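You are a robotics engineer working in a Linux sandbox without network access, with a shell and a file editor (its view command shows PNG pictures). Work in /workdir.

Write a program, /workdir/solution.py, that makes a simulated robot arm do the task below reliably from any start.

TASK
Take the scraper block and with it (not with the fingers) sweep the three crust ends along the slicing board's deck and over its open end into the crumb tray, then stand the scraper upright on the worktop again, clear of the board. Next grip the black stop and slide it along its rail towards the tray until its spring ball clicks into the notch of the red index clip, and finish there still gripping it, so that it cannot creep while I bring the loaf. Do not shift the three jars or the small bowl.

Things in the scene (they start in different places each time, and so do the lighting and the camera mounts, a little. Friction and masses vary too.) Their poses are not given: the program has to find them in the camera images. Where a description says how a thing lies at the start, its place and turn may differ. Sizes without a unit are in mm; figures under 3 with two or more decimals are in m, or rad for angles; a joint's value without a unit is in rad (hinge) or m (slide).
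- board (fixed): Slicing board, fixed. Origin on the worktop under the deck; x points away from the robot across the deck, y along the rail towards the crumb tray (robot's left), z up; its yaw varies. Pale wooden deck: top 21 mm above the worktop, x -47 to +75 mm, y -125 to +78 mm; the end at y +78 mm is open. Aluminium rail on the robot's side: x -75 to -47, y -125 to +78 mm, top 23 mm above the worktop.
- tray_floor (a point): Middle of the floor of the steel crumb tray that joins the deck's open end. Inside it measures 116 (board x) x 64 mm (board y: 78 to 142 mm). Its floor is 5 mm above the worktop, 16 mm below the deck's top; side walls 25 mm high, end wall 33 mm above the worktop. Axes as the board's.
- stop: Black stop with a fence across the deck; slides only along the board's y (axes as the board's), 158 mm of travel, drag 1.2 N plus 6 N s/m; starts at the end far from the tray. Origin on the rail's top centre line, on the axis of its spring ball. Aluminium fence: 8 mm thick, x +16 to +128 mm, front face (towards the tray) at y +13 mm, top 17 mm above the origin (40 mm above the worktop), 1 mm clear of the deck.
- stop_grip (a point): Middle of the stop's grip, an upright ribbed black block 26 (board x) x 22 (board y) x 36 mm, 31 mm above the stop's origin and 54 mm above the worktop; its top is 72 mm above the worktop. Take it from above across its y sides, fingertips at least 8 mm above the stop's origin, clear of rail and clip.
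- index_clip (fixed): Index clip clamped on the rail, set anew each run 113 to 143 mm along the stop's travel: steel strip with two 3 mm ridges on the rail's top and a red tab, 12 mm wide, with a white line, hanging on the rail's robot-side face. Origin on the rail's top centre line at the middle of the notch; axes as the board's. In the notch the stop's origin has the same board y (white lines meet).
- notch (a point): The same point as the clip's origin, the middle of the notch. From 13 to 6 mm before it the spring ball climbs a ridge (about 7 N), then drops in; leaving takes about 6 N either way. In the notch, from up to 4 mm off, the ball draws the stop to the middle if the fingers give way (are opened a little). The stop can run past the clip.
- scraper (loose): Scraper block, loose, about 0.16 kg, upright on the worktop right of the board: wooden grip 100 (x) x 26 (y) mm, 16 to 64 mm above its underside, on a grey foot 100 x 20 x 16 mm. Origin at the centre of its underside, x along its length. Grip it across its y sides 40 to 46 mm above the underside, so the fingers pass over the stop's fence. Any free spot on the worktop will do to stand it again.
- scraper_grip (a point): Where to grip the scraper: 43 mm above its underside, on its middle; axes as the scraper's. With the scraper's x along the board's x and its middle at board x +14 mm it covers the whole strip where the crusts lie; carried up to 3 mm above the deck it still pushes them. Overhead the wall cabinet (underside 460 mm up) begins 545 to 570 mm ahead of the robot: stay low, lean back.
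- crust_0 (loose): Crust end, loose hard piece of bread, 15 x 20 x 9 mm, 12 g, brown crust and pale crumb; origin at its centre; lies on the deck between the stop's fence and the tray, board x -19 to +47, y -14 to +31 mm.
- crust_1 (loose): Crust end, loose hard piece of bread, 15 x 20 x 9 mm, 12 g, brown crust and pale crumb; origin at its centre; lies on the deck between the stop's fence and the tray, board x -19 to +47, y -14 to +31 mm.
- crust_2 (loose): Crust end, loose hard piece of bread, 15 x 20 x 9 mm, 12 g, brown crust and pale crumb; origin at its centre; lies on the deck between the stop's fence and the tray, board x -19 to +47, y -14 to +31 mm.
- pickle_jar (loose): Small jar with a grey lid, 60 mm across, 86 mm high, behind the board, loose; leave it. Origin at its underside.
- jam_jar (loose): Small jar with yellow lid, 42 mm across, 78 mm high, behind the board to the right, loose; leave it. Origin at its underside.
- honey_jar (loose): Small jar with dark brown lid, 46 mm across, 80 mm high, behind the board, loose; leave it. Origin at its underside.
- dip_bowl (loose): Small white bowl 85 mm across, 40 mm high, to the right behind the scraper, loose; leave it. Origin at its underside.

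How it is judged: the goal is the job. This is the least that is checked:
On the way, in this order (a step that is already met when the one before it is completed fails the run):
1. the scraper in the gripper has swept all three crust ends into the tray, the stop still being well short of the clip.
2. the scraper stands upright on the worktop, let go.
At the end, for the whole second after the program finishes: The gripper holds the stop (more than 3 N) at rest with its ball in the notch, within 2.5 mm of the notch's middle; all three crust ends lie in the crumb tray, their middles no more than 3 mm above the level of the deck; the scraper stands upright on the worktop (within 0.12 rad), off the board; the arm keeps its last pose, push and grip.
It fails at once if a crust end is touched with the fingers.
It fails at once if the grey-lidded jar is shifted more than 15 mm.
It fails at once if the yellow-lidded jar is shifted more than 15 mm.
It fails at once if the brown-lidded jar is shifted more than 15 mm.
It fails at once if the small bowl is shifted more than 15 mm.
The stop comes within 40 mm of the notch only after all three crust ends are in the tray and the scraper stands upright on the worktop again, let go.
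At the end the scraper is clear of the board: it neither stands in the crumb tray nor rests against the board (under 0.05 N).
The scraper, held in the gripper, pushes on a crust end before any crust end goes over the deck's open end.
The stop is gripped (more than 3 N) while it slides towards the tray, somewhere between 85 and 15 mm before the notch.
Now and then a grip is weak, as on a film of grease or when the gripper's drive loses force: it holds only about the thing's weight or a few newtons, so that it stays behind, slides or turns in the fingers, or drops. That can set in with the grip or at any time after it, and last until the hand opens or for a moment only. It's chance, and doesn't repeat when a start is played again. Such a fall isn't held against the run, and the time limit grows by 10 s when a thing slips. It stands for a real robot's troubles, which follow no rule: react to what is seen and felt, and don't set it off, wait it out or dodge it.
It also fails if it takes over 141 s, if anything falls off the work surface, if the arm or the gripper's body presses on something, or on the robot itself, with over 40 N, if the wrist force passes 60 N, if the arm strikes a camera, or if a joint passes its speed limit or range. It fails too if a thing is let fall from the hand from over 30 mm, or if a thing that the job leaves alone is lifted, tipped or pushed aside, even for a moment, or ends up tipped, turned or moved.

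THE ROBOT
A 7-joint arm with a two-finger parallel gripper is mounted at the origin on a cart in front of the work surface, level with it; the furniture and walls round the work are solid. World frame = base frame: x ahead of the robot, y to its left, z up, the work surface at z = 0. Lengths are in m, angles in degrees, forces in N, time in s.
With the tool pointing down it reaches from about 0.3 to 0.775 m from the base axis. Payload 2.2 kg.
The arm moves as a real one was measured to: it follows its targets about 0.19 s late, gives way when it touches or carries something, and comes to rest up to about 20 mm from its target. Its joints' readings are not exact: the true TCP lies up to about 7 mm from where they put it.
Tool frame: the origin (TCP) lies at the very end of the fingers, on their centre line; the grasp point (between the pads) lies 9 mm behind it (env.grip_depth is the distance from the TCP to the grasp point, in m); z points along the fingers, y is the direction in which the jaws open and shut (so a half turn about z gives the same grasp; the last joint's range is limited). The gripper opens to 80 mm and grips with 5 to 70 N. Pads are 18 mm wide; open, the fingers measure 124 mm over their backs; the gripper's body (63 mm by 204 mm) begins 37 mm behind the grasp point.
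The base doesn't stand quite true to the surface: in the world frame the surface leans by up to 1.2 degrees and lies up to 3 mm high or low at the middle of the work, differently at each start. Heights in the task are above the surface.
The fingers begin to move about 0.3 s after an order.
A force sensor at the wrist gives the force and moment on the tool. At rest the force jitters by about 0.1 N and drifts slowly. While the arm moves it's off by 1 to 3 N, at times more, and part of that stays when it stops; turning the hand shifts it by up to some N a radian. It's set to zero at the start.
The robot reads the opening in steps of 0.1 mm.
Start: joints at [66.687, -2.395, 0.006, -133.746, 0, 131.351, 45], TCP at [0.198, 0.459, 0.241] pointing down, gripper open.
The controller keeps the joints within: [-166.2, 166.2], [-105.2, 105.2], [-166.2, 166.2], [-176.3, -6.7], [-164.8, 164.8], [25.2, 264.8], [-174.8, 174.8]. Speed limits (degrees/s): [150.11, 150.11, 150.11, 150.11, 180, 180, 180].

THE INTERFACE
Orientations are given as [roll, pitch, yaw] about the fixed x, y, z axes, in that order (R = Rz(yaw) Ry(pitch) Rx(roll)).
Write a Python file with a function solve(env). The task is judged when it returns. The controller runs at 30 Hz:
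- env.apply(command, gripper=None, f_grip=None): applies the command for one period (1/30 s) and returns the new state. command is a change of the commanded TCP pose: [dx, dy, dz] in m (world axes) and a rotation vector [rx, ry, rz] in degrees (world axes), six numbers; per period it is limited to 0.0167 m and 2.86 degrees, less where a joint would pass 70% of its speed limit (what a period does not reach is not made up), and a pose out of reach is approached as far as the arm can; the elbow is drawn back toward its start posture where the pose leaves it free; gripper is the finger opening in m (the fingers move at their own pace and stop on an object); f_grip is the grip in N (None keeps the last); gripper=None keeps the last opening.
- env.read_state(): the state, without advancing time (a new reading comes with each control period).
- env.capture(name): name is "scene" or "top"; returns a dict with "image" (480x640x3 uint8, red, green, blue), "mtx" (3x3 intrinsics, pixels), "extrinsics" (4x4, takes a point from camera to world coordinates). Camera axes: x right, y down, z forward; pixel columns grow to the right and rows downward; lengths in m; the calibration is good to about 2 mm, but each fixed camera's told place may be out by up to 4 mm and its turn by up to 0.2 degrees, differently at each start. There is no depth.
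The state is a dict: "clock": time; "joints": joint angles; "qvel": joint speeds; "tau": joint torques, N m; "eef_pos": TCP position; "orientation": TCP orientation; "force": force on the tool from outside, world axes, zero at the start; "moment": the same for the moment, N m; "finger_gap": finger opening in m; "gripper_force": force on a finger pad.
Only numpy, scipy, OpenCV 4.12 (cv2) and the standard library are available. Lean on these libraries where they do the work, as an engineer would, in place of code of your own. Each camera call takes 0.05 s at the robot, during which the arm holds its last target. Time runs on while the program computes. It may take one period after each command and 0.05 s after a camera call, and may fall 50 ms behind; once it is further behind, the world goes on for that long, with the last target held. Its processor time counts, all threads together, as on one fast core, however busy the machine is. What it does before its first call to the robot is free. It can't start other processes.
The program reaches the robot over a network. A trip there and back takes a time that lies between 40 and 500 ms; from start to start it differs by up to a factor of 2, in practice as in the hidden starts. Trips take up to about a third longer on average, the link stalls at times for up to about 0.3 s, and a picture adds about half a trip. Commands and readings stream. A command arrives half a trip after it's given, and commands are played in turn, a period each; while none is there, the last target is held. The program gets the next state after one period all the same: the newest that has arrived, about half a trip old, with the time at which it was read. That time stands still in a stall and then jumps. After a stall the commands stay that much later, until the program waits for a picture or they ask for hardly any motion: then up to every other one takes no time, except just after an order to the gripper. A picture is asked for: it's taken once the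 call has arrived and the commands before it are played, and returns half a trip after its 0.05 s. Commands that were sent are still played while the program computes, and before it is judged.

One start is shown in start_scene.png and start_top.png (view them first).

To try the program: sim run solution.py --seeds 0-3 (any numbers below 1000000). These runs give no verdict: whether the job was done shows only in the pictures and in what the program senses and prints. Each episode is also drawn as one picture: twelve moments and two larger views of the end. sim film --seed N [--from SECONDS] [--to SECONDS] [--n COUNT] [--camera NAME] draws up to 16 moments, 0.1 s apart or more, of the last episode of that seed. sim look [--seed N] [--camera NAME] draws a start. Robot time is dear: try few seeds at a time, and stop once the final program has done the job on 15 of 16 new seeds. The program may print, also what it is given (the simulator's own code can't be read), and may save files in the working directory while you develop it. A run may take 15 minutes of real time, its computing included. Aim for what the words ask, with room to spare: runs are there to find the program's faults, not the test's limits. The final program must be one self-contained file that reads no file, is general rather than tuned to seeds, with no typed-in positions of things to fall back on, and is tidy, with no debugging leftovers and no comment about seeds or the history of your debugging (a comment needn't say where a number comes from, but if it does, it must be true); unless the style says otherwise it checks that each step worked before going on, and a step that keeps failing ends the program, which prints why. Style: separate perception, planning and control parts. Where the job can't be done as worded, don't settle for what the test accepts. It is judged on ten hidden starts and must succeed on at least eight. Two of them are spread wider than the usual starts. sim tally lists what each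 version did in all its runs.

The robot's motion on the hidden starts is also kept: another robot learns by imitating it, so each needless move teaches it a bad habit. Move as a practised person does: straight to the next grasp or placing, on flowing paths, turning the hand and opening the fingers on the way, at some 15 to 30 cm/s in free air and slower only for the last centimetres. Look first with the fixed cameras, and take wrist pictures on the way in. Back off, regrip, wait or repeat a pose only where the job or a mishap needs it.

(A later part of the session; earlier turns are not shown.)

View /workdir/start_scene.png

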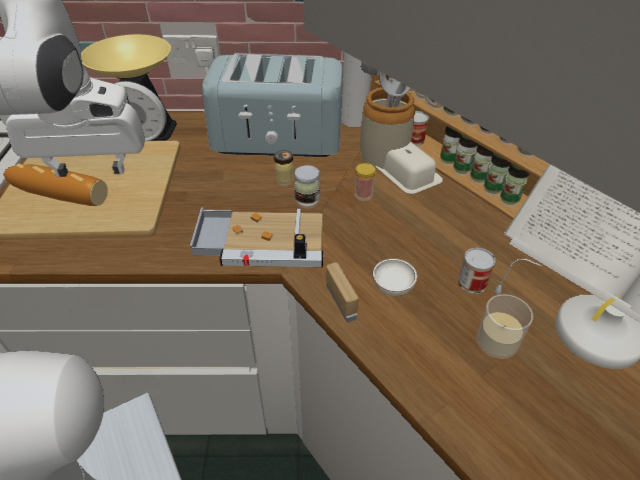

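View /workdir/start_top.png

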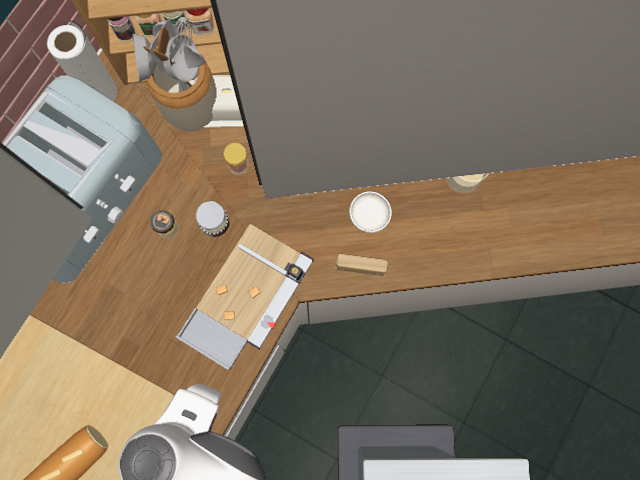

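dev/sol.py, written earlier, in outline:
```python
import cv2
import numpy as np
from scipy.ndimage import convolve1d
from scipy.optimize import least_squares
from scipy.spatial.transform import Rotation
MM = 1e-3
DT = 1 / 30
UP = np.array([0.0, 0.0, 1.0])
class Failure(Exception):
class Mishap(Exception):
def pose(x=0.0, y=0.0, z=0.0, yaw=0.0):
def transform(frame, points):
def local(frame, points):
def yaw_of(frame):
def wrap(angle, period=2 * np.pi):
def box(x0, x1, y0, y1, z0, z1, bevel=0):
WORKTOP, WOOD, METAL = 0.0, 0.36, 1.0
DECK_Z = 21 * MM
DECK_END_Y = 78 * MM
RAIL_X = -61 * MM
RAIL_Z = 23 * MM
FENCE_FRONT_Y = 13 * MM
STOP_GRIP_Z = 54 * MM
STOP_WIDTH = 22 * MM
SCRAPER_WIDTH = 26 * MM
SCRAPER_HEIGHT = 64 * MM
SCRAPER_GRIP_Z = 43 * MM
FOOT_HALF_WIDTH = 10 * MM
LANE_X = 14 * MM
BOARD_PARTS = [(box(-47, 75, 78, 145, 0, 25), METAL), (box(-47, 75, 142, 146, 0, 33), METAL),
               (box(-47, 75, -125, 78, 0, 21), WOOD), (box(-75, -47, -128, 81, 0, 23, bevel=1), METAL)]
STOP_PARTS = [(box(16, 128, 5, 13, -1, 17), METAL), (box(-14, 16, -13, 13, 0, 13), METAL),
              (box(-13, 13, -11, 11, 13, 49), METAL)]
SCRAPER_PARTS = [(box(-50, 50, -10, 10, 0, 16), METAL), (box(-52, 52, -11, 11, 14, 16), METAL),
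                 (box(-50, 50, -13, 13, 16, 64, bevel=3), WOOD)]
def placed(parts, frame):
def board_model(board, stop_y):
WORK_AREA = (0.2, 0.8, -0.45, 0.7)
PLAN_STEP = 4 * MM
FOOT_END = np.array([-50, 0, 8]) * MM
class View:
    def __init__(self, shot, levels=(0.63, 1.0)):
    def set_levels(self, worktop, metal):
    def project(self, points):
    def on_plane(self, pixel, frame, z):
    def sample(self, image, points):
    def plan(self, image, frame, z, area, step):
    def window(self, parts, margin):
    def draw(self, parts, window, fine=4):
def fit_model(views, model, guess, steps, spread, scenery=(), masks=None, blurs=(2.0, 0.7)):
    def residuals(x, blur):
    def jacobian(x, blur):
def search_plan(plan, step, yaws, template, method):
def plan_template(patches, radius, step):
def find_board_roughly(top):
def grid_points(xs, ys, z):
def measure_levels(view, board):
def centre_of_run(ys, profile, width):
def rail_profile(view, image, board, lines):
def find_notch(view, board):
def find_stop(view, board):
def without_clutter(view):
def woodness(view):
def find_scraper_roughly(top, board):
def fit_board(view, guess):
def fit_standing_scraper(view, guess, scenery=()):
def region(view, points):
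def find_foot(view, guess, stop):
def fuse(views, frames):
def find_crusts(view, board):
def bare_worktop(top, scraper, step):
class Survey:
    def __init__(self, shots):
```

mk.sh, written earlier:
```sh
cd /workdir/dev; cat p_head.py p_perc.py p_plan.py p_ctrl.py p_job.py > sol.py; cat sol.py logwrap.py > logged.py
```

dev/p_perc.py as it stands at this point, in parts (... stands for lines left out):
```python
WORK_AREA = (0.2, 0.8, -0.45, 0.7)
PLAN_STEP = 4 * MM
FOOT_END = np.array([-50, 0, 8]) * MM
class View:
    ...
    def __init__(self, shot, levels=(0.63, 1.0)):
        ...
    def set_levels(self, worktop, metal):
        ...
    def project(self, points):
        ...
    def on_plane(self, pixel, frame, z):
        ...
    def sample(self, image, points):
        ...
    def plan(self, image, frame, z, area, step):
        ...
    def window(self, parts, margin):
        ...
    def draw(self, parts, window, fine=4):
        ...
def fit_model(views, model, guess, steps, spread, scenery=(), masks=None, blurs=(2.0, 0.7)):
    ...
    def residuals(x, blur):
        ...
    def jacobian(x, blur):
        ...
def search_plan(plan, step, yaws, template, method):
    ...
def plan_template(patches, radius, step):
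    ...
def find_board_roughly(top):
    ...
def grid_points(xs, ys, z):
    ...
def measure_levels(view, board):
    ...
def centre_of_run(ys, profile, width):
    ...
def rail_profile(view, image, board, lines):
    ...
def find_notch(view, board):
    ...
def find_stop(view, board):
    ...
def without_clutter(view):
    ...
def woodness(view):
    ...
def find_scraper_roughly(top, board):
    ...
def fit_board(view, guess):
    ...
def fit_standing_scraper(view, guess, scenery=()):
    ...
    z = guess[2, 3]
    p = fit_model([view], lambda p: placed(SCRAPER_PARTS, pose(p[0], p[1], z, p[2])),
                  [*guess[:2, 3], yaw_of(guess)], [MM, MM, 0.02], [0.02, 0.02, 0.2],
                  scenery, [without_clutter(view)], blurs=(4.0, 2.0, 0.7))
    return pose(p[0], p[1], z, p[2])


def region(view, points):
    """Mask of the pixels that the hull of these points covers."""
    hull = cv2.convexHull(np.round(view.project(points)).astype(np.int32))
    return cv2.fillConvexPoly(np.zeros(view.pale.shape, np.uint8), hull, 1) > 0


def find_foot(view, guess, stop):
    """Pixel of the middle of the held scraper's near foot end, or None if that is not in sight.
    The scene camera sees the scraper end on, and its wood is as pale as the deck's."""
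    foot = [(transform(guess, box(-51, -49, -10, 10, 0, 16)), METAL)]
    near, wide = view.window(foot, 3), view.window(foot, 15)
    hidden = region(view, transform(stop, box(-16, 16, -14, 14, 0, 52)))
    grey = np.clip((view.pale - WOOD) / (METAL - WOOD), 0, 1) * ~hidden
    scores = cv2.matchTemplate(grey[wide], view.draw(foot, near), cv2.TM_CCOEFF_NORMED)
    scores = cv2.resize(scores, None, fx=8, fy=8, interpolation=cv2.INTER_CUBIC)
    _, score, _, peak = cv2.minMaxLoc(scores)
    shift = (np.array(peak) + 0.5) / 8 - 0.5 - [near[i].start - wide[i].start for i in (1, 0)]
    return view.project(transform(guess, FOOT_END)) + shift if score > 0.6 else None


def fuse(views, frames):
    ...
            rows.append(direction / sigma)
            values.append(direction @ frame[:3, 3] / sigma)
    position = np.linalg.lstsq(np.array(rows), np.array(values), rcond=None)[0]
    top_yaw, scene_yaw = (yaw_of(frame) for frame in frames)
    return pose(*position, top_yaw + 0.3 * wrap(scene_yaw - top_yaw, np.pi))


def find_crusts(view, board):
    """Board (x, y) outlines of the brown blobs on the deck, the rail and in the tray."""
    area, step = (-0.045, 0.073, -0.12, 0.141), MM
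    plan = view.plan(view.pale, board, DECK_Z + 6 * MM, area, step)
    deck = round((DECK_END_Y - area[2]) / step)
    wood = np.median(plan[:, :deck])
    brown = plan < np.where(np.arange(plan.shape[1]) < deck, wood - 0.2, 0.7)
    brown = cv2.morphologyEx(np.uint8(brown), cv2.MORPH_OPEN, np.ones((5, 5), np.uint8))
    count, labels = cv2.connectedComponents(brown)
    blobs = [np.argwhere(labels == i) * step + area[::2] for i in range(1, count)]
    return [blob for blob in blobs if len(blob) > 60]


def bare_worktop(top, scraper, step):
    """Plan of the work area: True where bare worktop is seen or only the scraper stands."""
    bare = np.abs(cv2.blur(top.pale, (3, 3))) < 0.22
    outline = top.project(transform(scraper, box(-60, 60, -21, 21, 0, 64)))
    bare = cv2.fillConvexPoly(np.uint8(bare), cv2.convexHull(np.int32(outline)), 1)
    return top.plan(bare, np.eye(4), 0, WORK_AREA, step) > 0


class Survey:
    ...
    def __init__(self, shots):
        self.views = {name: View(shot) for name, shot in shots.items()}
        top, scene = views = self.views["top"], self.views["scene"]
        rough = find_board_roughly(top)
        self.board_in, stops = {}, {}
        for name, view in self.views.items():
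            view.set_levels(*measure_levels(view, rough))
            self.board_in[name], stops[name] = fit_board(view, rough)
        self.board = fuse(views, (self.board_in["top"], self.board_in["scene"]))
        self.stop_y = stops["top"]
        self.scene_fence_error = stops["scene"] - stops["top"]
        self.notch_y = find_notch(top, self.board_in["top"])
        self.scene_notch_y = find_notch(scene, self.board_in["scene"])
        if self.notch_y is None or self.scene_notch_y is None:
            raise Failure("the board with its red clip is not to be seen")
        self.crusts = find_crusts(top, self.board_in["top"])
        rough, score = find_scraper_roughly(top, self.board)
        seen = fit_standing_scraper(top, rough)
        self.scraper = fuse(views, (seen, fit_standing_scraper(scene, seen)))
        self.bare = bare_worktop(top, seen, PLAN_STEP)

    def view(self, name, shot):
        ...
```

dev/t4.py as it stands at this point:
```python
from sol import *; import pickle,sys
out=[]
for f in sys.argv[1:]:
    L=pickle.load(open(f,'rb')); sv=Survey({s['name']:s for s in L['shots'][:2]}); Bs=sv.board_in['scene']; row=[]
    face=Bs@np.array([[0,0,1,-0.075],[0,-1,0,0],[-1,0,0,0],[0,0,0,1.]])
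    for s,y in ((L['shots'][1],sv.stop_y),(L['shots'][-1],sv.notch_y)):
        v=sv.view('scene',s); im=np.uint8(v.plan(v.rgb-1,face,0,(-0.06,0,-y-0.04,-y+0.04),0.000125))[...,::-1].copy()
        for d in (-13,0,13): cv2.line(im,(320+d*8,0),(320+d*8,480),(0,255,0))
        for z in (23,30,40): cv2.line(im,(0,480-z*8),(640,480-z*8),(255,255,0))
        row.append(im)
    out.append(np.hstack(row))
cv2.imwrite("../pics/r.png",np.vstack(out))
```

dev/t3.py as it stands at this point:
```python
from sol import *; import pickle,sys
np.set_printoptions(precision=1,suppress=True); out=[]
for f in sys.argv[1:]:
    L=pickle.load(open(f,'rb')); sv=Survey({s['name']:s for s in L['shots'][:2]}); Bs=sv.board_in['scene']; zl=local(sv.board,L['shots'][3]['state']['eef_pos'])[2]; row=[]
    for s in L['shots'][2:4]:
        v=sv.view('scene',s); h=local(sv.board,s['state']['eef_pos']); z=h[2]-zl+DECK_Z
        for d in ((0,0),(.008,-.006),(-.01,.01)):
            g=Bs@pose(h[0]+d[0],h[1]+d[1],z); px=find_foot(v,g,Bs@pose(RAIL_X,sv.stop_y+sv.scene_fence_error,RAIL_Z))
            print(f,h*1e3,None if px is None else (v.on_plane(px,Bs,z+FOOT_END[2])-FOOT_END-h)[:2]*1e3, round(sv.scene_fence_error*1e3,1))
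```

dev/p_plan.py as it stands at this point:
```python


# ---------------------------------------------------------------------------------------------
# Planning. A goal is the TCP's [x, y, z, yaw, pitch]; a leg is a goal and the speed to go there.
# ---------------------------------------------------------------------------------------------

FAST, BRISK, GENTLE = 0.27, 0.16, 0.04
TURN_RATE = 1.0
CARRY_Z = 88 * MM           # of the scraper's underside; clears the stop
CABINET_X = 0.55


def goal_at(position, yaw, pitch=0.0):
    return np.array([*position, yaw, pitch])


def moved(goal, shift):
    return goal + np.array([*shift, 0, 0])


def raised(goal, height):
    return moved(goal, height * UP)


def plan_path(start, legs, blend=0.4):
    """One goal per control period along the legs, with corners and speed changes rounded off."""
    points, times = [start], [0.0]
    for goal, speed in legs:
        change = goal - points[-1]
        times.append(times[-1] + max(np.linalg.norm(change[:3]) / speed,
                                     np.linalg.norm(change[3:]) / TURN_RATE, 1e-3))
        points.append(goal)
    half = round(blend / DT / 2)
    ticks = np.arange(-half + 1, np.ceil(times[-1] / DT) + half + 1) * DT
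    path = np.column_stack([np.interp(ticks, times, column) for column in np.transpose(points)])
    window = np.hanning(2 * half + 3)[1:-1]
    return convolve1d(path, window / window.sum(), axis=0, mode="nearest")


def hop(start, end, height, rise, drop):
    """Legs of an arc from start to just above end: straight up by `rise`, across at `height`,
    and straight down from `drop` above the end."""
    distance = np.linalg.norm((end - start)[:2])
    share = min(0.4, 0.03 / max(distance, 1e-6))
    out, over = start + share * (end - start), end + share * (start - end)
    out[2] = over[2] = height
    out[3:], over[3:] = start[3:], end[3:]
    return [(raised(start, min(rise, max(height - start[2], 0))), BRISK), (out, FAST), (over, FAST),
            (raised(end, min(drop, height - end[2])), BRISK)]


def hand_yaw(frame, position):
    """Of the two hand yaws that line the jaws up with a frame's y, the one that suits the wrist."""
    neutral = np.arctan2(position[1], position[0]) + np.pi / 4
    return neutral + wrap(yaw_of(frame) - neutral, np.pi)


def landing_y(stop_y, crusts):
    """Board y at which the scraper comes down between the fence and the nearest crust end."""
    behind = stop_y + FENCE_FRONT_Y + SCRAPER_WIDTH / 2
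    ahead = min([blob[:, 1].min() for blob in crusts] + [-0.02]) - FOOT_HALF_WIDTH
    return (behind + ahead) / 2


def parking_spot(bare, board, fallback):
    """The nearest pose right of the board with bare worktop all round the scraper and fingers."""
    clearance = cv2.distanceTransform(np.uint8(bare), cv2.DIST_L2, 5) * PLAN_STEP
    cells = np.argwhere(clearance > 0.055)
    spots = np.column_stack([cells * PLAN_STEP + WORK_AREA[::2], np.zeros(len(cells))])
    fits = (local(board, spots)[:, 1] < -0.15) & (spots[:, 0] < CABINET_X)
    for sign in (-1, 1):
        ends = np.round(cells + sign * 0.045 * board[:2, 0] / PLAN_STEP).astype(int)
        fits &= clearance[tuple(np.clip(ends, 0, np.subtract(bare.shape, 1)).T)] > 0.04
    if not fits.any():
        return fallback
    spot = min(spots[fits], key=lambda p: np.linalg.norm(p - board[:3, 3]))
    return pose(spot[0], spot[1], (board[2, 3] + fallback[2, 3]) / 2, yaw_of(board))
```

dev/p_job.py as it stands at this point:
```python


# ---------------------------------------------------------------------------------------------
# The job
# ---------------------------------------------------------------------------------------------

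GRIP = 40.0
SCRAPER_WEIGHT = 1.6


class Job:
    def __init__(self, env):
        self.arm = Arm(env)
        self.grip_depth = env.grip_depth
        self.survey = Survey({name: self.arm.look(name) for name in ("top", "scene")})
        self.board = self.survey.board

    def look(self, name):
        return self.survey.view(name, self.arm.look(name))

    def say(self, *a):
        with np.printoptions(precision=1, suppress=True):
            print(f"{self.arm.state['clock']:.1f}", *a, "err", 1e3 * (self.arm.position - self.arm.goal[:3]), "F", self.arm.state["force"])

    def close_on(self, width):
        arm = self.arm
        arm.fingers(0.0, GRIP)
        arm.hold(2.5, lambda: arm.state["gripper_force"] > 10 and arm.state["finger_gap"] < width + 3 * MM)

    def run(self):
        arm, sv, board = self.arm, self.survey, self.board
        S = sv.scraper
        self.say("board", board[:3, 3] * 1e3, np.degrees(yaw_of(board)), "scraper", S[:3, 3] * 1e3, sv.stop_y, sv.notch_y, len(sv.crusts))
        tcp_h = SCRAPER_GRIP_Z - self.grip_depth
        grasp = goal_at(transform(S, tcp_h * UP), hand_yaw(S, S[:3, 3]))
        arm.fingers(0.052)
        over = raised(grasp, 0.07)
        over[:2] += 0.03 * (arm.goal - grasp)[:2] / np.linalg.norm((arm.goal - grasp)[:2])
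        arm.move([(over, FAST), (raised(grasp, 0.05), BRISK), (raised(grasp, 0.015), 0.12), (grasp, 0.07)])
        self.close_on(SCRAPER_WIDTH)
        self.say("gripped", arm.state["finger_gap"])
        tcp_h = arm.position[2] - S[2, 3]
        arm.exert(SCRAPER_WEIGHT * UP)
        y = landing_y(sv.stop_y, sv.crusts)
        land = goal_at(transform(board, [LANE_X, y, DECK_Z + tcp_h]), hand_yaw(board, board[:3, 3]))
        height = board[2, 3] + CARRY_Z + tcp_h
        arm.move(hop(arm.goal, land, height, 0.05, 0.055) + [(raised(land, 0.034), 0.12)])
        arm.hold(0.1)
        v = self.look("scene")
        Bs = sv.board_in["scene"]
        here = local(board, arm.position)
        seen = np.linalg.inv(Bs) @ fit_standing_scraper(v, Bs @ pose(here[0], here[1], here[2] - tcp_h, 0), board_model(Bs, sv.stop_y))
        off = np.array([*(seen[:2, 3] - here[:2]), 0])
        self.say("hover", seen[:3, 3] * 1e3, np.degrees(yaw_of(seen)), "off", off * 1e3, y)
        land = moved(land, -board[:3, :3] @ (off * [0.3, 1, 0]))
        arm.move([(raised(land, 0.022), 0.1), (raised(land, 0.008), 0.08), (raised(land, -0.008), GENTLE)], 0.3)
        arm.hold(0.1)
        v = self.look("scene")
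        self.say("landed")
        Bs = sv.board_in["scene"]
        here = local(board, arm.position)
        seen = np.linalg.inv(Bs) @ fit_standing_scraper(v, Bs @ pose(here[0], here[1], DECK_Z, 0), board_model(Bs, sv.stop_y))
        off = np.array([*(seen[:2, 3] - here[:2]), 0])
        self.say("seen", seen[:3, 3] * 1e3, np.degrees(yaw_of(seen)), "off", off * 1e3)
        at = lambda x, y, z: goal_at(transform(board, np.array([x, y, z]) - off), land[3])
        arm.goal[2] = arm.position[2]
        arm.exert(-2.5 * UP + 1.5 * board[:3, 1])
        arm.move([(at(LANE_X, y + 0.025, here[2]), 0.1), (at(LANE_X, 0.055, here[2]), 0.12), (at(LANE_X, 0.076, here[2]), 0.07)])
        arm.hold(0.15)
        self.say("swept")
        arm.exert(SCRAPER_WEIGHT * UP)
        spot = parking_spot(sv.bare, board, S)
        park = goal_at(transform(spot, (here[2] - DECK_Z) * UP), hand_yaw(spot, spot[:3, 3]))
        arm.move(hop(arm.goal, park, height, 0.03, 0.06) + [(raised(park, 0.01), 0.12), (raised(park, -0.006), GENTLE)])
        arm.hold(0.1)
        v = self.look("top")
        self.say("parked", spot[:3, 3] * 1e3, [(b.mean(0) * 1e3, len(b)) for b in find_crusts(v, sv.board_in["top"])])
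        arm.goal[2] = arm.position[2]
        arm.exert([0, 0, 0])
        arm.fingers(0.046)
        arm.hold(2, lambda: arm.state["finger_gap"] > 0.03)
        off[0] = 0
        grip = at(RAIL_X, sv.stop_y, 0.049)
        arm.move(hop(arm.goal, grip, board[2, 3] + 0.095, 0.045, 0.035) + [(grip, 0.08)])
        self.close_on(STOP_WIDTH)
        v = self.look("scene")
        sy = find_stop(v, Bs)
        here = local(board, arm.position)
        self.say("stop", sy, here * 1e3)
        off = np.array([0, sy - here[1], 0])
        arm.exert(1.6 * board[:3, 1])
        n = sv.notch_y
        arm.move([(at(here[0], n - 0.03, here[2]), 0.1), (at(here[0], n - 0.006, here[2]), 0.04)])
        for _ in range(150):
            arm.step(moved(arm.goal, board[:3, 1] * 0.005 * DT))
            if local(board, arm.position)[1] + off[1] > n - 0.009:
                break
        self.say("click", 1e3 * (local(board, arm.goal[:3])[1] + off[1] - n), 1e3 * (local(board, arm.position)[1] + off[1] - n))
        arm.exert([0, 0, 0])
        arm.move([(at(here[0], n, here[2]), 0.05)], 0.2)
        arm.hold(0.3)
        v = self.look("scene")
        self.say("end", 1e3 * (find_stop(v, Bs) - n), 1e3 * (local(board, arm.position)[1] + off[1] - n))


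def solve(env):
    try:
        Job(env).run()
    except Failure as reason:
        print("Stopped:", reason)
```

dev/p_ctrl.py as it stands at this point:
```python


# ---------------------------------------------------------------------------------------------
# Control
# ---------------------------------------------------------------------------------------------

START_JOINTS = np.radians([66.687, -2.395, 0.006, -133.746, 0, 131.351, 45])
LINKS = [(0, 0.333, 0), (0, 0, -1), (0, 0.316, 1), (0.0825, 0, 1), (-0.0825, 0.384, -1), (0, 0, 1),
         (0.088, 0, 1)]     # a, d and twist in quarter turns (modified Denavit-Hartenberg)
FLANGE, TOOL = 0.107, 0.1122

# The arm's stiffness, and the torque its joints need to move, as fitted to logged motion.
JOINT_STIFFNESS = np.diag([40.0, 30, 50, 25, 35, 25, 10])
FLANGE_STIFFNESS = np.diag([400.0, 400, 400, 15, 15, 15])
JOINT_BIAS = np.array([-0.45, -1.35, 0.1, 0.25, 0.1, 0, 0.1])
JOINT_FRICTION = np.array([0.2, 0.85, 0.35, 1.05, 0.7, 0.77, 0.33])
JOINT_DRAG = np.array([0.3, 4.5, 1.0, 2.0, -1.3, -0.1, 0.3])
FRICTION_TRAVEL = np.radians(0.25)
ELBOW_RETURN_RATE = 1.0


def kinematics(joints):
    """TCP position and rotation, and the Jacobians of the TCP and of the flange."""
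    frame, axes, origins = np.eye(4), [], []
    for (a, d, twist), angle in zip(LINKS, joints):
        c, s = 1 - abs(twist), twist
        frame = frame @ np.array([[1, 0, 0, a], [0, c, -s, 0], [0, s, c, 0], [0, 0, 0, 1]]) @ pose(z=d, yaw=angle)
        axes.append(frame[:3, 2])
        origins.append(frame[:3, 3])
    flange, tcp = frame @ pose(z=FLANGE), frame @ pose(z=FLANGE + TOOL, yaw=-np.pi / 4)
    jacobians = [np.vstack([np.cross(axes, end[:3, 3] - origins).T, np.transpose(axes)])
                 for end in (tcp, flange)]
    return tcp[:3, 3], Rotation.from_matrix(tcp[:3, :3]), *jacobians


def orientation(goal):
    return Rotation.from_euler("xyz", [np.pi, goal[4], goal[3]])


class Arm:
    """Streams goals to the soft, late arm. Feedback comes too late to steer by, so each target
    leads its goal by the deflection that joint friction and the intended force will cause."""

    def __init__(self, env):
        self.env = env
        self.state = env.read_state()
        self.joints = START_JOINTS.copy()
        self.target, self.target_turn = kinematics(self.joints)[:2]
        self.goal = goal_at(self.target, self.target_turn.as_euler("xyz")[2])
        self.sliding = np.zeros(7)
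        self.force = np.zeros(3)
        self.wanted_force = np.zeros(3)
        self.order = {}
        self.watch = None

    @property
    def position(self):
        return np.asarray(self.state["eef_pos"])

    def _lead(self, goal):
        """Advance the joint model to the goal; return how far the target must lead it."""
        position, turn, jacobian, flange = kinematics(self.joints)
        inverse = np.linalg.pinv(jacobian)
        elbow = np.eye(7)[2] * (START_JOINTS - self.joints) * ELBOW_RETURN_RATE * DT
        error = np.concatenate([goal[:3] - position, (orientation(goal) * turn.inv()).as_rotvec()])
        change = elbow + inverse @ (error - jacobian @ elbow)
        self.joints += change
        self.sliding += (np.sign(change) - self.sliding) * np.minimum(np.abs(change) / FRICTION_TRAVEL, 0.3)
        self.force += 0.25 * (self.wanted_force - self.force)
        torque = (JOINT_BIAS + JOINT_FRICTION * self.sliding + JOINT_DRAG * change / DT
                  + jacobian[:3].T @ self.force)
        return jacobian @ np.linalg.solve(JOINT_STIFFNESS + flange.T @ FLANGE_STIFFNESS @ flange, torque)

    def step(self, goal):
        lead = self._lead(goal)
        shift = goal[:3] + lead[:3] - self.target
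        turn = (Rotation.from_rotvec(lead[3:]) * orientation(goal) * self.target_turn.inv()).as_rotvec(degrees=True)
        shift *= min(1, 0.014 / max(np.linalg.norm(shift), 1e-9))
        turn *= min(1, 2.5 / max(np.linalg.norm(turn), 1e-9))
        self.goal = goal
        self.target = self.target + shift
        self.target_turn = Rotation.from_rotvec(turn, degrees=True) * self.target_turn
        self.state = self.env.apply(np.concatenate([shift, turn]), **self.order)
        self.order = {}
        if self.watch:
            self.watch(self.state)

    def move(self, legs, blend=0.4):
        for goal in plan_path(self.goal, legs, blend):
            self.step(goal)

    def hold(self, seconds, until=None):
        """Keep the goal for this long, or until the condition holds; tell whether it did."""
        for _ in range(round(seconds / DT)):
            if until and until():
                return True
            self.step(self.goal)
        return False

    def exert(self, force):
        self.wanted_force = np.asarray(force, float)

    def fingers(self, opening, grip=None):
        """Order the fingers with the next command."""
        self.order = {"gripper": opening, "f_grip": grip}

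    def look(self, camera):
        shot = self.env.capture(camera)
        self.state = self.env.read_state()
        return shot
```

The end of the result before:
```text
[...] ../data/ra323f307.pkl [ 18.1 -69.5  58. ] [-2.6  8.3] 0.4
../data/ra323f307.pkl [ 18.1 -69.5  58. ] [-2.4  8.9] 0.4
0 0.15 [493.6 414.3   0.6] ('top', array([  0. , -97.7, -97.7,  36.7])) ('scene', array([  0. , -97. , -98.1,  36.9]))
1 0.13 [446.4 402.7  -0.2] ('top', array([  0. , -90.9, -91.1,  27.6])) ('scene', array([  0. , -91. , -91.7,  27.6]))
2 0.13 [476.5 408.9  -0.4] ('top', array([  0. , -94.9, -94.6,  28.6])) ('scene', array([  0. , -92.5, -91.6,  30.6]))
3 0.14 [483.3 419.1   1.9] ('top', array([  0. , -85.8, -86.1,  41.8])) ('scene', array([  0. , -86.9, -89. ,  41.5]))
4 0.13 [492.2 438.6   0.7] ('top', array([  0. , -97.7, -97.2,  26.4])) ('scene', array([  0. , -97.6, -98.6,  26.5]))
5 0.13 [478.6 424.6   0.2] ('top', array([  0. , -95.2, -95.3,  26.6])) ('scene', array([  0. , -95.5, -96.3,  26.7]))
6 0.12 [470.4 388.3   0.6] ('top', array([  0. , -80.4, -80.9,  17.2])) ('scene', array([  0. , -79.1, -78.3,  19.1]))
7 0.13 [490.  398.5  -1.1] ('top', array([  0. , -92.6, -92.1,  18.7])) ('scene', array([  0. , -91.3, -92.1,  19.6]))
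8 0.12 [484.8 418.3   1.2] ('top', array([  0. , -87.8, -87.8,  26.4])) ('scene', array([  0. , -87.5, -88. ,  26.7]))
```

```bash
cd /workdir/dev; python3 - <<'E'
s=open('p_perc.py').read()
a=s.index("def find_foot"); b=s.index("def fuse(")
s=s[:a]+'''def find_foot(view, guess, scenery):
    """Pixel of the middle of the held scraper's near foot end, or None if that is not in sight.
    The scene camera sees the scraper end on, and its wood is as pale as the deck's."""
    foot = [(transform(guess, box(-51, -49, -10, 10, 0, 16)), METAL)]
    near, wide = view.window(foot, 3), view.window(foot, 14)
    hidden = cv2.dilate(view.draw(scenery, wide), np.ones((2, 2)), anchor=(1, 1)) > 0.8
    grey = np.clip((view.pale[wide] - WOOD - 0.1) / (METAL - WOOD - 0.2), 0, 1) * ~hidden
    template = view.draw(foot, near)
    misfit, _, (col, row), _ = cv2.minMaxLoc(cv2.matchTemplate(grey, template, cv2.TM_SQDIFF))
    if misfit > 0.7 * np.sum(template ** 2):
        return None
    rows, cols = template.shape
    m = cv2.moments(grey[row:row + rows, col:col + cols] * (cv2.dilate(template, np.ones((3, 3))) > 0.2))
    return np.array([wide[1].start + col + m["m10"] / m["m00"], wide[0].start + row + m["m01"] / m["m00"]])


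'''+s[b:]
s=s.replace(s[s.index("def region("):s.index("def find_foot")],"")
open('p_perc.py','w').write(s)
E
sh mk.sh; sed -i 's/Bs@pose(RAIL_X,sv.stop_y+sv.scene_fence_error,RAIL_Z))/board_model(Bs,sv.stop_y+sv.scene_fence_error))/' t3.py; python3 t3.py ../data/r664c7d1e.pkl ../data/r2e3ef651.pkl ../data/ra323f307.pkl
cat > t6.py <<'E'
from sol import *; import pickle,sys
np.set_printoptions(precision=1,suppress=True); out=[]
for f in sys.argv[1:]:
    L=pickle.load(open(f,'rb')); sv=Survey({s['name']:s for s in L['shots'][:2]})
    for s in L['shots'][2:]:
        if s['name']=='top':
            v=sv.view('top',s); p=v.plan(v.pale,sv.board_in['top'],0.014,(-0.06,0.085,-0.125,0.15),MM); out.append(np.hstack([cv2.applyColorMap(np.uint8(np.clip(p+0.3,0,1.3)*196),cv2.COLORMAP_TURBO),np.uint8(v.plan(v.rgb-1,sv.board_in['top'],0.014,(-0.06,0.085,-0.125,0.15),MM))[...,::-1]]))
cv2.imwrite("../pics/r.png",cv2.resize(np.vstack(out),None,fx=2,fy=2))
E
python3 t6.py ../data/r664c7d1e.pkl ../data/r2e3ef651.pkl ../data/ra323f307.pkl
```

View /workdir/pics/r.png

```text
../data/r664c7d1e.pkl [ 15.7 -52.6  83.9] [-0.   3.8] -1.3
../data/r664c7d1e.pkl [ 15.7 -52.6  83.9] [-0.   3.9] -1.3
../data/r664c7d1e.pkl [ 15.7 -52.6  83.9] [-0.   3.8] -1.3
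../data/r664c7d1e.pkl [ 16.4 -57.3  56.8] [1.7 4.4] -1.3
../data/r664c7d1e.pkl [ 16.4 -57.3  56.8] [1.7 4.4] -1.3
../data/r664c7d1e.pkl [ 16.4 -57.3  56.8] [1.7 4.4] -1.3
../data/r2e3ef651.pkl [ 15.9 -46.5  83.4] [-2.   7.2] 0.1
../data/r2e3ef651.pkl [ 15.9 -46.5  83.4] [-2.   7.2] 0.1
../data/r2e3ef651.pkl [ 15.9 -46.5  83.4] [-2.   7.2] 0.1
../data/r2e3ef651.pkl [ 16.7 -47.4  53.4] [-1.9  6. ] 0.1
../data/r2e3ef651.pkl [ 16.7 -47.4  53.4] [-1.9  6. ] 0.1
../data/r2e3ef651.pkl [ 16.7 -47.4  53.4] [-1.9  6. ] 0.1
../data/ra323f307.pkl [ 14.1 -66.1  82.7] [-2.3  6.1] 0.4
../data/ra323f307.pkl [ 14.1 -66.1  82.7] [-2.4  6.1] 0.4
../data/ra323f307.pkl [ 14.1 -66.1  82.7] [-2.3  6.1] 0.4
../data/ra323f307.pkl [ 18.1 -69.5  58. ] [-1.7  4.5] 0.4
../data/ra323f307.pkl [ 18.1 -69.5  58. ] [-1.7  4.5] 0.4
../data/ra323f307.pkl [ 18.1 -69.5  58. ] [-1.7  4.5] 0.4
```

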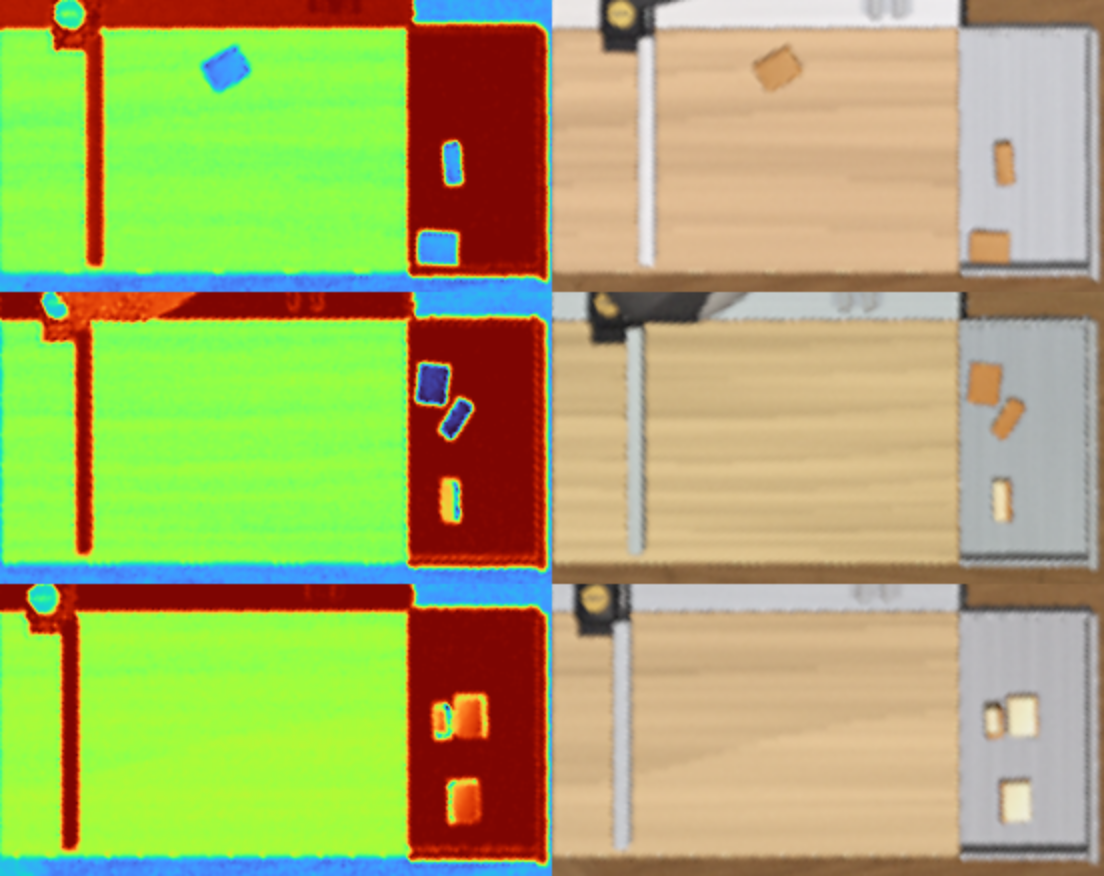

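```bash
cd /workdir/dev; python3 - <<'E'
s=open('p_perc.py').read()
a=s.index("def find_crusts"); b=s.index("def bare_worktop")
s=s[:a]+'''def blobs(mask, area, step):
    """The (x, y) points of each crust-sized patch in a plan's mask."""
    mask = cv2.morphologyEx(np.uint8(mask), cv2.MORPH_OPEN, np.ones((5, 5), np.uint8))
    count, labels = cv2.connectedComponents(mask)
    patches = [np.argwhere(labels == i) * step + area[::2] for i in range(1, count)]
    return [patch for patch in patches if 60 < len(patch) * (step / MM) ** 2 < 1200]


def crusts_on_deck(top, board):
    area = (-0.045, 0.073, -0.1, DECK_END_Y)
    plan = top.plan(top.pale, board, DECK_Z + 6 * MM, area, MM)
    return blobs(plan < np.median(plan) - 0.2, area, MM)


def crust_area_in_tray(top, board):
    """Square mm of crust or crumb in the tray; both are warmer in colour than its steel."""
    area = (-0.043, 0.071, 0.08, 0.14)
    plan = top.plan(top.rgb[..., 2] / top.rgb[..., 0], board, 14 * MM, area, MM)
    return sum(len(patch) for patch in blobs(plan < np.median(plan) - 0.07, area, MM))


'''+s[b:]
s=s.replace("self.crusts = find_crusts(","self.crusts = crusts_on_deck(")
open('p_perc.py','w').write(s)
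E
cat > p_plan.py <<'E'


# ---------------------------------------------------------------------------------------------
# Planning. A goal is the TCP's [x, y, z, yaw, pitch]; a leg is a goal and the speed to go there.
# ---------------------------------------------------------------------------------------------

FAST, BRISK, EASY, GENTLE = 0.27, 0.17, 0.1, 0.04
TURN_RATE = 1.0
CARRY_Z = 88 * MM           # of the scraper's underside; clears the stop
CABINET_X = 0.545


def goal_at(position, yaw, pitch=0.0):
    return np.array([*position, yaw, pitch])


def moved(goal, shift):
    return goal + np.array([*shift, 0, 0])


def raised(goal, height):
    return moved(goal, height * UP)


def plan_path(start, legs, blend):
    """One goal per control period along the legs, with corners and speed changes rounded off."""
    points, times = [start], [0.0]
    for goal, speed in legs:
        change = goal - points[-1]
        times.append(times[-1] + max(np.linalg.norm(change[:3]) / speed,
                                     np.linalg.norm(change[3:]) / TURN_RATE, 1e-3))
        points.append(goal)
    half = round(blend / DT / 2)
    ticks = np.arange(-half + 1, np.ceil(times[-1] / DT) + half + 1) * DT
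    path = np.column_stack([np.interp(ticks, times, column) for column in np.transpose(points)])
    window = np.hanning(2 * half + 3)[1:-1]
    return convolve1d(path, window / window.sum(), axis=0, mode="nearest")


def hop(start, end, height, rise, drop):
    """Legs of an arch that leaves start straight up by `rise`, crosses at `height` and ends
    `drop` above end, ready to go straight down."""
    distance = np.linalg.norm((end - start)[:2])
    share = min(0.35, 0.03 / max(distance, 1e-6))
    out, over = start + share * (end - start), end + share * (start - end)
    out[2], over[2] = max(height, out[2]), height
    out[3:], over[3:] = start[3:], end[3:]
    legs = [(raised(start, rise), BRISK), (out, BRISK)] if start[2] < height else []
    return legs + [(over, FAST if distance > 0.15 else BRISK), (raised(end, drop), BRISK)]


def hand_yaw(frame):
    """Of the two hand yaws that line the jaws up with a frame's y, the one that suits the wrist."""
    neutral = np.arctan2(frame[1, 3], frame[0, 3]) + np.pi / 4
    return neutral + wrap(yaw_of(frame) - neutral, np.pi)


def sweep_start(stop_y, crusts):
    """Board x and y at which the scraper comes down: across all the crust ends, and between the
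    nearest one and the fence."""
    xs = [patch[:, 0].mean() for patch in crusts]
    behind = stop_y + FENCE_FRONT_Y + SCRAPER_WIDTH / 2
    ahead = min(patch[:, 1].min() for patch in crusts) - FOOT_HALF_WIDTH
    return (np.clip((min(xs) + max(xs)) / 2, LANE_X - 6 * MM, LANE_X + 6 * MM),
            max((behind + ahead) / 2, ahead - 15 * MM))


def parking_spot(bare, board, fallback):
    """The nearest pose right of the board with bare worktop all round the scraper and fingers."""
    clearance = cv2.distanceTransform(np.uint8(bare), cv2.DIST_L2, 5) * PLAN_STEP
    cells = np.argwhere(clearance > 0.055)
    spots = np.column_stack([cells * PLAN_STEP + WORK_AREA[::2], np.zeros(len(cells))])
    fits = (local(board, spots)[:, 1] < -0.15) & (spots[:, 0] < CABINET_X)
    for sign in (-1, 1):
        ends = np.round(cells + sign * 0.045 * board[:2, 0] / PLAN_STEP).astype(int)
        fits &= clearance[tuple(np.clip(ends, 0, np.subtract(bare.shape, 1)).T)] > 0.04
    if not fits.any():
        return fallback
    spot = min(spots[fits], key=lambda p: np.linalg.norm(p - board[:3, 3]))
    return pose(spot[0], spot[1], (board[2, 3] + fallback[2, 3]) / 2, yaw_of(board))
E
cat > p_job.py <<'E'


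# ---------------------------------------------------------------------------------------------
# The job
# ---------------------------------------------------------------------------------------------

GRIP, WEAK_GRIP = 40.0, 15.0
SCRAPER_WEIGHT = 1.6
STOP_DRAG = 1.6
HOVER = 38 * MM
NOTCH_TOLERANCE = 1.8 * MM


class Job:
    def __init__(self, env):
        self.arm = Arm(env)
        self.lookout = self.arm.goal
        self.grip_depth = env.grip_depth
        self.survey = Survey({name: self.arm.look(name) for name in ("top", "scene")})
        self.board = self.survey.board
        self.scraper = self.survey.scraper
        self.crusts = self.survey.crusts
        self.stop_y = self.survey.stop_y
        self.parking = parking_spot(self.survey.bare, self.board, self.scraper)
        self.offset = np.zeros(3)       # true board coordinates minus those of the arm's reading
        self.hang = 0.0                 # of the held scraper's underside below the TCP

    def say(self, *a):
        with np.printoptions(precision=1, suppress=True):
            print(f"{self.arm.state['clock']:.1f}", *a, "err", 1e3 * (self.arm.position - self.arm.goal[:3]), "F", self.arm.state["force"])

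    def look(self, name):
        return self.survey.view(name, self.arm.look(name))

    def on_board(self, x, y, z):
        return goal_at(transform(self.board, np.array([x, y, z]) - self.offset), hand_yaw(self.board))

    def tcp_on_board(self):
        return local(self.board, self.arm.position) + self.offset

    def holds(self, width):
        state = self.arm.state
        return state["gripper_force"] > WEAK_GRIP and abs(state["finger_gap"] - width) < 3 * MM

    def close_on(self, width):
        self.arm.fingers(0.0, GRIP)
        return self.arm.hold(2.0, lambda: self.holds(width))

    def touch_down(self, legs, goal):
        """Lower the held scraper along the legs to the goal, and on until it is felt to rest."""
        arm = self.arm
        arm.move(legs + [(raised(goal, 8 * MM), EASY), (raised(goal, -4 * MM), GENTLE)], 0.3)
        free = np.median(arm.forces[-40:-15], axis=0)[2]
        while min(force[2] for force in arm.forces[-2:]) < free + 2.5:
            if arm.goal[2] < goal[2] - 0.035:
                raise Mishap("the scraper met no surface")
            arm.step(raised(arm.goal, -0.01 * DT))
        self.say("touch", 1e3 * (arm.position[2] - goal[2]), free)
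        arm.goal = raised(arm.goal, arm.position[2] - arm.goal[2])

    def pick_scraper(self):
        arm = self.arm
        grasp = goal_at(transform(self.scraper, (SCRAPER_GRIP_Z - self.grip_depth) * UP), hand_yaw(self.scraper))
        arm.fingers(0.052)
        arm.move(hop(arm.goal, grasp, grasp[2] + 0.075, 0.05, 0.055)
                 + [(raised(grasp, 0.015), BRISK), (raised(grasp, 0.001), 0.07)])
        if not self.close_on(SCRAPER_WIDTH):
            raise Mishap("the fingers did not take hold of the scraper")
        self.hang = arm.position[2] - self.scraper[2, 3]
        arm.exert(SCRAPER_WEIGHT * UP)
        self.say("gripped")

    def land_on_deck(self, x, y):
        arm, survey = self.arm, self.survey
        landing = self.on_board(x, y, DECK_Z + self.hang)
        arm.move(hop(arm.goal, landing, self.board[2, 3] + CARRY_Z + self.hang, 0.055, 0.055)
                 + [(raised(landing, HOVER), EASY)])
        arm.hold(0.1)
        scene, board = self.look("scene"), survey.board_in["scene"]
        hover = local(self.board, arm.position)
        believed = hover + self.offset - self.hang * UP
        foot = find_foot(scene, board @ pose(*believed), board_model(board, self.stop_y + survey.scene_fence_error))
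        if foot is None:
            raise Mishap("the scraper is not where it should hang")

        def offset_if(underside):
            seen = scene.on_plane(foot, board, underside + FOOT_END[2]) - FOOT_END
            return np.array([seen[0] - hover[0], seen[1] - survey.scene_fence_error - hover[1], 0])

        self.offset = offset_if(believed[2]) * [0.4, 1, 0]
        self.say("hover", offset_if(believed[2]) * 1e3, x, y)
        self.touch_down([], self.on_board(x, y, DECK_Z + self.hang))
        self.hang = local(self.board, arm.position)[2] - DECK_Z
        self.offset = offset_if(hover[2] - self.hang)
        self.say("landed", self.offset * 1e3, self.tcp_on_board() * 1e3)

    def sweep(self):
        arm = self.arm
        x, y = sweep_start(self.stop_y, self.crusts)
        self.land_on_deck(x, y)
        z, end = DECK_Z + self.hang, DECK_END_Y - FOOT_HALF_WIDTH + 7 * MM
        arm.exert(-2.0 * UP + 1.5 * self.board[:3, 1])
        arm.move([(self.on_board(x, y + 0.01, z), EASY), (self.on_board(x, max(0.02, y + 0.015), z), 0.12),
                  (self.on_board(LANE_X, end - 0.012, z), 0.12), (self.on_board(LANE_X, end, z), 0.07)], 0.3)
        arm.exert(SCRAPER_WEIGHT * UP)

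    def park_scraper(self):
        arm = self.arm
        goal = goal_at(transform(self.parking, self.hang * UP), hand_yaw(self.parking))
        self.touch_down(hop(arm.goal, goal, self.board[2, 3] + CARRY_Z + self.hang, 0.04, 0.06)
                        + [(raised(goal, 0.025), BRISK)], goal)
        arm.exert([0, 0, 0])
        arm.fingers(0.046)
        arm.hold(0.1)
        top = self.look("top")
        arm.hold(1.5, lambda: arm.state["finger_gap"] > 0.04)
        self.crusts = crusts_on_deck(top, self.survey.board_in["top"])
        self.say("parked", len(self.crusts), crust_area_in_tray(top, self.survey.board_in["top"]))

    def see_stop(self):
        """How far the stop is short of the notch, by the scene camera."""
        scene, board = self.look("scene"), self.survey.board_in["scene"]
        return self.survey.scene_notch_y - find_stop(scene, board)

    def slide(self, way):
        """Slide the held stop by this much into the notch, pushing until the ball is over the ridge."""
        arm, sign = self.arm, np.sign(way)
        along = sign * self.board[:3, 1]
        notch = goal_at(arm.position + abs(way) * along, arm.goal[3])
        arm.exert(STOP_DRAG * along)
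        legs = [(moved(notch, -0.025 * along), 0.12)] if abs(way) > 0.035 else []
        arm.move(legs + [(moved(notch, 0.003 * along), GENTLE)], 0.3)
        while (arm.position - notch[:3]) @ along < -8 * MM:
            if (arm.goal - notch)[:3] @ along > 0.03:
                break
            arm.step(moved(arm.goal, 0.007 * DT * along))
        self.say("click", 1e3 * (arm.goal - notch)[:3] @ along)
        arm.exert([0, 0, 0])
        arm.move([(notch, EASY)], 0.2)
        arm.hold(0.3)

    def set_stop(self):
        arm = self.arm
        self.offset[0] = 0
        grasp = self.on_board(RAIL_X, self.stop_y, 0.049)
        arm.move(hop(arm.goal, grasp, self.board[2, 3] + 0.105, 0.055, 0.048) + [(raised(grasp, 0.012), BRISK), (grasp, 0.07)], 0.3)
        arm.fingers(0.0, GRIP)
        arm.hold(0.55)
        way = self.see_stop()
        self.say("stop", way * 1e3, self.holds(STOP_WIDTH), (self.survey.notch_y - self.tcp_on_board()[1]) * 1e3, self.tcp_on_board() * 1e3)
        self.slide(way)
        self.say("end", self.see_stop() * 1e3, self.holds(STOP_WIDTH))

    def run(self):
        self.say("start", self.stop_y, [1e3 * c.mean(0) for c in self.crusts])
        self.pick_scraper()
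        self.sweep()
        self.park_scraper()
        self.set_stop()


def solve(env):
    try:
        Job(env).run()
    except (Failure, Mishap) as reason:
        print("Stopped:", reason)
E
python3 - <<'E'
s=open('p_ctrl.py').read()
s=s.replace("        self.watch = None\n","        self.watch = None\n        self.forces = []\n")
s=s.replace("        self.order = {}\n        if self.watch","        self.order = {}\n        self.forces.append(self.state[\"force\"])\n        if self.watch")
open('p_ctrl.py','w').write(s)
E
sh mk.sh; cd ..; sim run dev/logged.py --seeds 3-8
```

```text
seed 3: ran (25.33 s, 0.13 s of it while the program computed)
  peaks (forces smoothed over 0.04 s; joint_speed as a share of its limit): {'wrist_N': 10.98, 'joint_speed': 0.37}
  printed:
    1.2 start -0.09494737846837477 [array([  0.9, -39.4]), array([44. , 46.3]), array([ 52.3, -39.1])] err [-0.  -0.  -1.3] F [-0.1 -0.   0. ]
    5.4 gripped err [ 0.9  0.1 -2.9] F [-0.4 -0.2  0.7]
    8.6 hover [-5.6  2.2  0. ] 0.02 -0.06447368923418739 err [-0.5  0.8 -3.5] F [ 0.1  0.1 -2.3]
    9.9 touch 3.5233258465473263 -2.3698189144579405 err [-0.  -0.5 10.9] F [-0.9 -1.   1.6]
    9.9 landed [-1.6  2.6  0. ] [ 20.2 -64.3  56.8] err [-0.  -0.5  0. ] F [-0.9 -1.   1.6]
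    14.9 touch -2.835205232468073 -1.67551249938646 err [ 0.3  0.5 11.2] F [-1.3 -0.3  0.9]
    16.0 parked 0 645 err [0.8 0.4 0. ] F [-0.3 -0.4 -0.3]
    19.1 stop 122.17667002203888 True 122.47603472120686 [-58.3 -93.8  45.9] err [ 0.5  2.9 -3.1] F [-0.2  0.3 -0.9]
    22.4 click 14.199999999999008 err [19.2 -9.5 -2. ] F [ 6.1 -2.5 -0.7]
    23.8 end -1.237133929406449 True err [-0.3  2.2 -2.1] F [-0.2  2.  -2.4]
    LOG /workdir/data/r4f6c36d5.pkl
seed 4: ran (22.82 s, 0.15 s of it while the program computed)
  peaks (forces smoothed over 0.04 s; joint_speed as a share of its limit): {'wrist_N': 11.07, 'joint_speed': 0.38}
  printed:
    0.9 start -0.09518116107702487 [array([ -5. , -27.2]), array([ 0.6, 39. ]), array([ 47.3, -12.9])] err [-0.  -0.  -1.3] F [0.2 0.1 0. ]
    5.0 gripped err [ 1.2  0.1 -2.6] F [-0.4 -0.3  2.4]
    8.1 hover [-3.1  7.9  0. ] 0.02 -0.058590580538512446 err [-0.3  0.5 -3.2] F [-0.   0.2 -1.9]
    9.2 touch -1.5240648749607275 -1.8924643527574863 err [-0.6 -1.   4.5] F [-0.9 -0.   2.7]
    9.2 landed [-4.7  7.4  0. ] [ 15.4 -59.3  52.1] err [-0.6 -1.   0. ] F [-0.9 -0.   2.7]
    13.9 touch -2.7451569295885507 -1.3948696199904054 err [0.1 0.5 8.9] F [-0.9 -0.2  1.6]
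    14.8 parked 0 749 err [ 0.7  0.6 -0.4] F [ 0.   0.2 -0. ]
    17.5 stop 122.79274784101305 True 120.59508103215241 [-58.5 -93.9  45.9] err [ 0.7  2.7 -3.1] F [ 0.7  1.7 -1.9]
    20.2 click 9.766666666666115 err [ 13.4 -11.1   0.5] F [ 2.  -2.1  2.3]
    21.3 end -8.627478804411945 True err [-6.   5.3  0.6] F [-5.7  0.   4.5]
    LOG /workdir/data/rdfea280c.pkl
seed 5: ran (22.67 s, 0.15 s of it while the program computed)
  peaks (forces smoothed over 0.04 s; joint_speed as a share of its limit): {'wrist_N': 13.5, 'joint_speed': 0.4}
  printed:
    1.0 start -0.09768482889319954 [array([-21.2, -33. ]), array([30.4, 46.2]), array([49.5,  0.1])] err [ 0.  -0.  -1.3] F [-0.1 -0.   0.1]
    4.7 gripped err [ 0.9  0.6 -2.4] F [ 0.  -0.2  0.6]
    7.4 hover [-6.3  2.8  0. ] 0.014155193236714981 -0.06284241444659977 err [-0.8  0.3 -3.4] F [ 0.1 -0.2 -1.5]
    8.6 touch 4.695102040508603 -1.6989692357468802 err [ 0.8 -0.3 11. ] F [-0.8 -1.1  4.5]
    8.6 landed [-0.9  4.   0. ] [ 16.  -62.4  58.5] err [ 0.8 -0.3  0. ] F [-0.8 -1.1  4.5]
    13.6 touch -3.8688698265394312 -1.3032740774539933 err [0.5 0.1 9.8] F [-0.7 -0.7  1.5]
    14.5 parked 0 882 err [ 0.6  0.2 -0.1] F [ 0.2 -0.4 -0.4]
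    17.1 stop 124.62383110304509 True 123.01952447960227 [-58.5 -96.6  45.9] err [ 0.6  2.6 -3.1] F [ 0.7  1.2 -1.8]
    20.0 click 10.233333333332947 err [ 14.  -10.1   0.9] F [ 2.3 -3.3  2.8]
    21.2 end -9.895895439784839 True err [-7.5  5.9  1. ] F [-7.1 -1.4  5.9]
    LOG /workdir/data/r31d5b37b.pkl
seed 6: ran (24.83 s, 0.15 s of it while the program computed)
  peaks (forces smoothed over 0.04 s; joint_speed as a share of its limit): {'wrist_N': 11.3, 'joint_speed': 0.32}
  printed:
    0.9 start -0.09320399549688682 [array([-24.5,  -3.5]), array([20.2, 36.7]), array([ 37.4, -11.4])] err [-0.  -0.  -1.3] F [ 0.1  0.  -0.1]
    5.6 gripped err [ 0.4 -0.1 -3.4] F [-1.1 -0.2  1.4]
    9.1 hover [-2.8  5.2  0. ] 0.008 -0.045000000000000005 err [-1.1  2.  -2.3] F [ 0.3  0.  -1.4]
    10.5 touch 1.249126460249307 -1.4370806392457431 err [0.6 0.1 9.6] F [-0.8 -0.5  1.5]
    10.5 landed [-1.5  5.5  0. ] [  8.  -45.1  54.1] err [0.6 0.1 0. ] F [-0.8 -0.5  1.5]
    14.9 touch -0.9836154015922596 -1.4098782324209622 err [0.8 0.4 8.7] F [-0.8 -0.2  1.1]
    16.0 parked 0 799 err [ 0.8  0.4 -0. ] F [ 0.1 -0.1  0.2]
    18.9 stop 128.28938191578038 True 125.65969211012646 [-58.4 -92.1  45.9] err [ 0.6  2.8 -3.1] F [ 0.2  0.6 -1.1]
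    22.0 click 11.633333333333084 err [15.  -9.7  1.3] F [ 1.7 -2.   2.7]
    23.3 end -10.090229685913686 True err [-7.9  6.3  1.5] F [-4.2  2.1  0.7]
    LOG /workdir/data/r2994abfa.pkl
seed 7: ran (25.54 s, 0.13 s of it while the program computed)
  peaks (forces smoothed over 0.04 s; joint_speed as a share of its limit): {'wrist_N': 11.18, 'joint_speed': 0.41}
  printed:
    1.4 start -0.08391336261226212 [array([-10.7, -24.6]), array([25.6, 39. ]), array([46.8, -2.5])] err [-0.  -0.  -1.3] F [0.2 0.2 0.1]
    5.5 gripped err [ 0.7  0.4 -2.8] F [-0.8  0.3  2.1]
    8.7 hover [-6.1  2.2  0. ] 0.018048685637556162 -0.05145668130613107 err [-0.3  1.2 -2.2] F [ 0.3 -0.1 -1.3]
    10.0 touch 4.517914350169017 -1.6392067027423305 err [-0.7 -0.3 12.2] F [-5.5 -7.6 28.6]
    10.0 landed [-0.8  3.5  0. ] [ 19.  -49.9  57.9] err [-0.7 -0.3  0. ] F [-5.5 -7.6 28.6]
    15.2 touch -3.6451215096155383 -1.2067759869040882 err [ 0.8  0.2 13. ] F [-1.  -0.6  1.6]
    16.4 parked 0 508 err [ 1.1  0.3 -0.1] F [-0.2 -0.2 -0.4]
    19.4 stop 125.45472987095654 True 123.84546631471979 [-58.4 -82.7  46. ] err [ 0.7  2.8 -3. ] F [ 0.6  0.8 -2. ]
    22.6 click 12.333333333333586 err [ 14.9 -10.6  -0.1] F [ 2.  -1.7  1.9]
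    24.0 end -10.167420668496039 True err [-7.4  6.6  0. ] F [-3.7  2.6 -1.1]
    LOG /workdir/data/r32b0c0e9.pkl
seed 8: ran (9.4 s, 0.12 s of it while the program computed)
  peaks (forces smoothed over 0.04 s; joint_speed as a share of its limit): {'wrist_N': 3.09, 'joint_speed': 0.42}
  printed:
    1.0 start -0.09207441520474252 [array([-16.7, -28.1]), array([-9.4, 25.5]), array([33.3, -0.8])] err [-0.  -0.  -1.3] F [ 0.2 -0.   0.1]
    4.9 gripped err [ 0.6  0.7 -2.6] F [ 0.7 -0.1 -1.3]
    Stopped: the scraper is not where it should hang
    LOG /workdir/data/rf385567c.pkl
seed 3 drawn, picture: /workdir/pics/film_19_3.png
seed 4 drawn, picture: /workdir/pics/film_19_4.png
seed 5 drawn, picture: /workdir/pics/film_19_5.png
seed 6 drawn, picture: /workdir/pics/film_19_6.png
seed 7 drawn, picture: /workdir/pics/film_19_7.png
seed 8 drawn, picture: /workdir/pics/film_19_8.png
6 run
```

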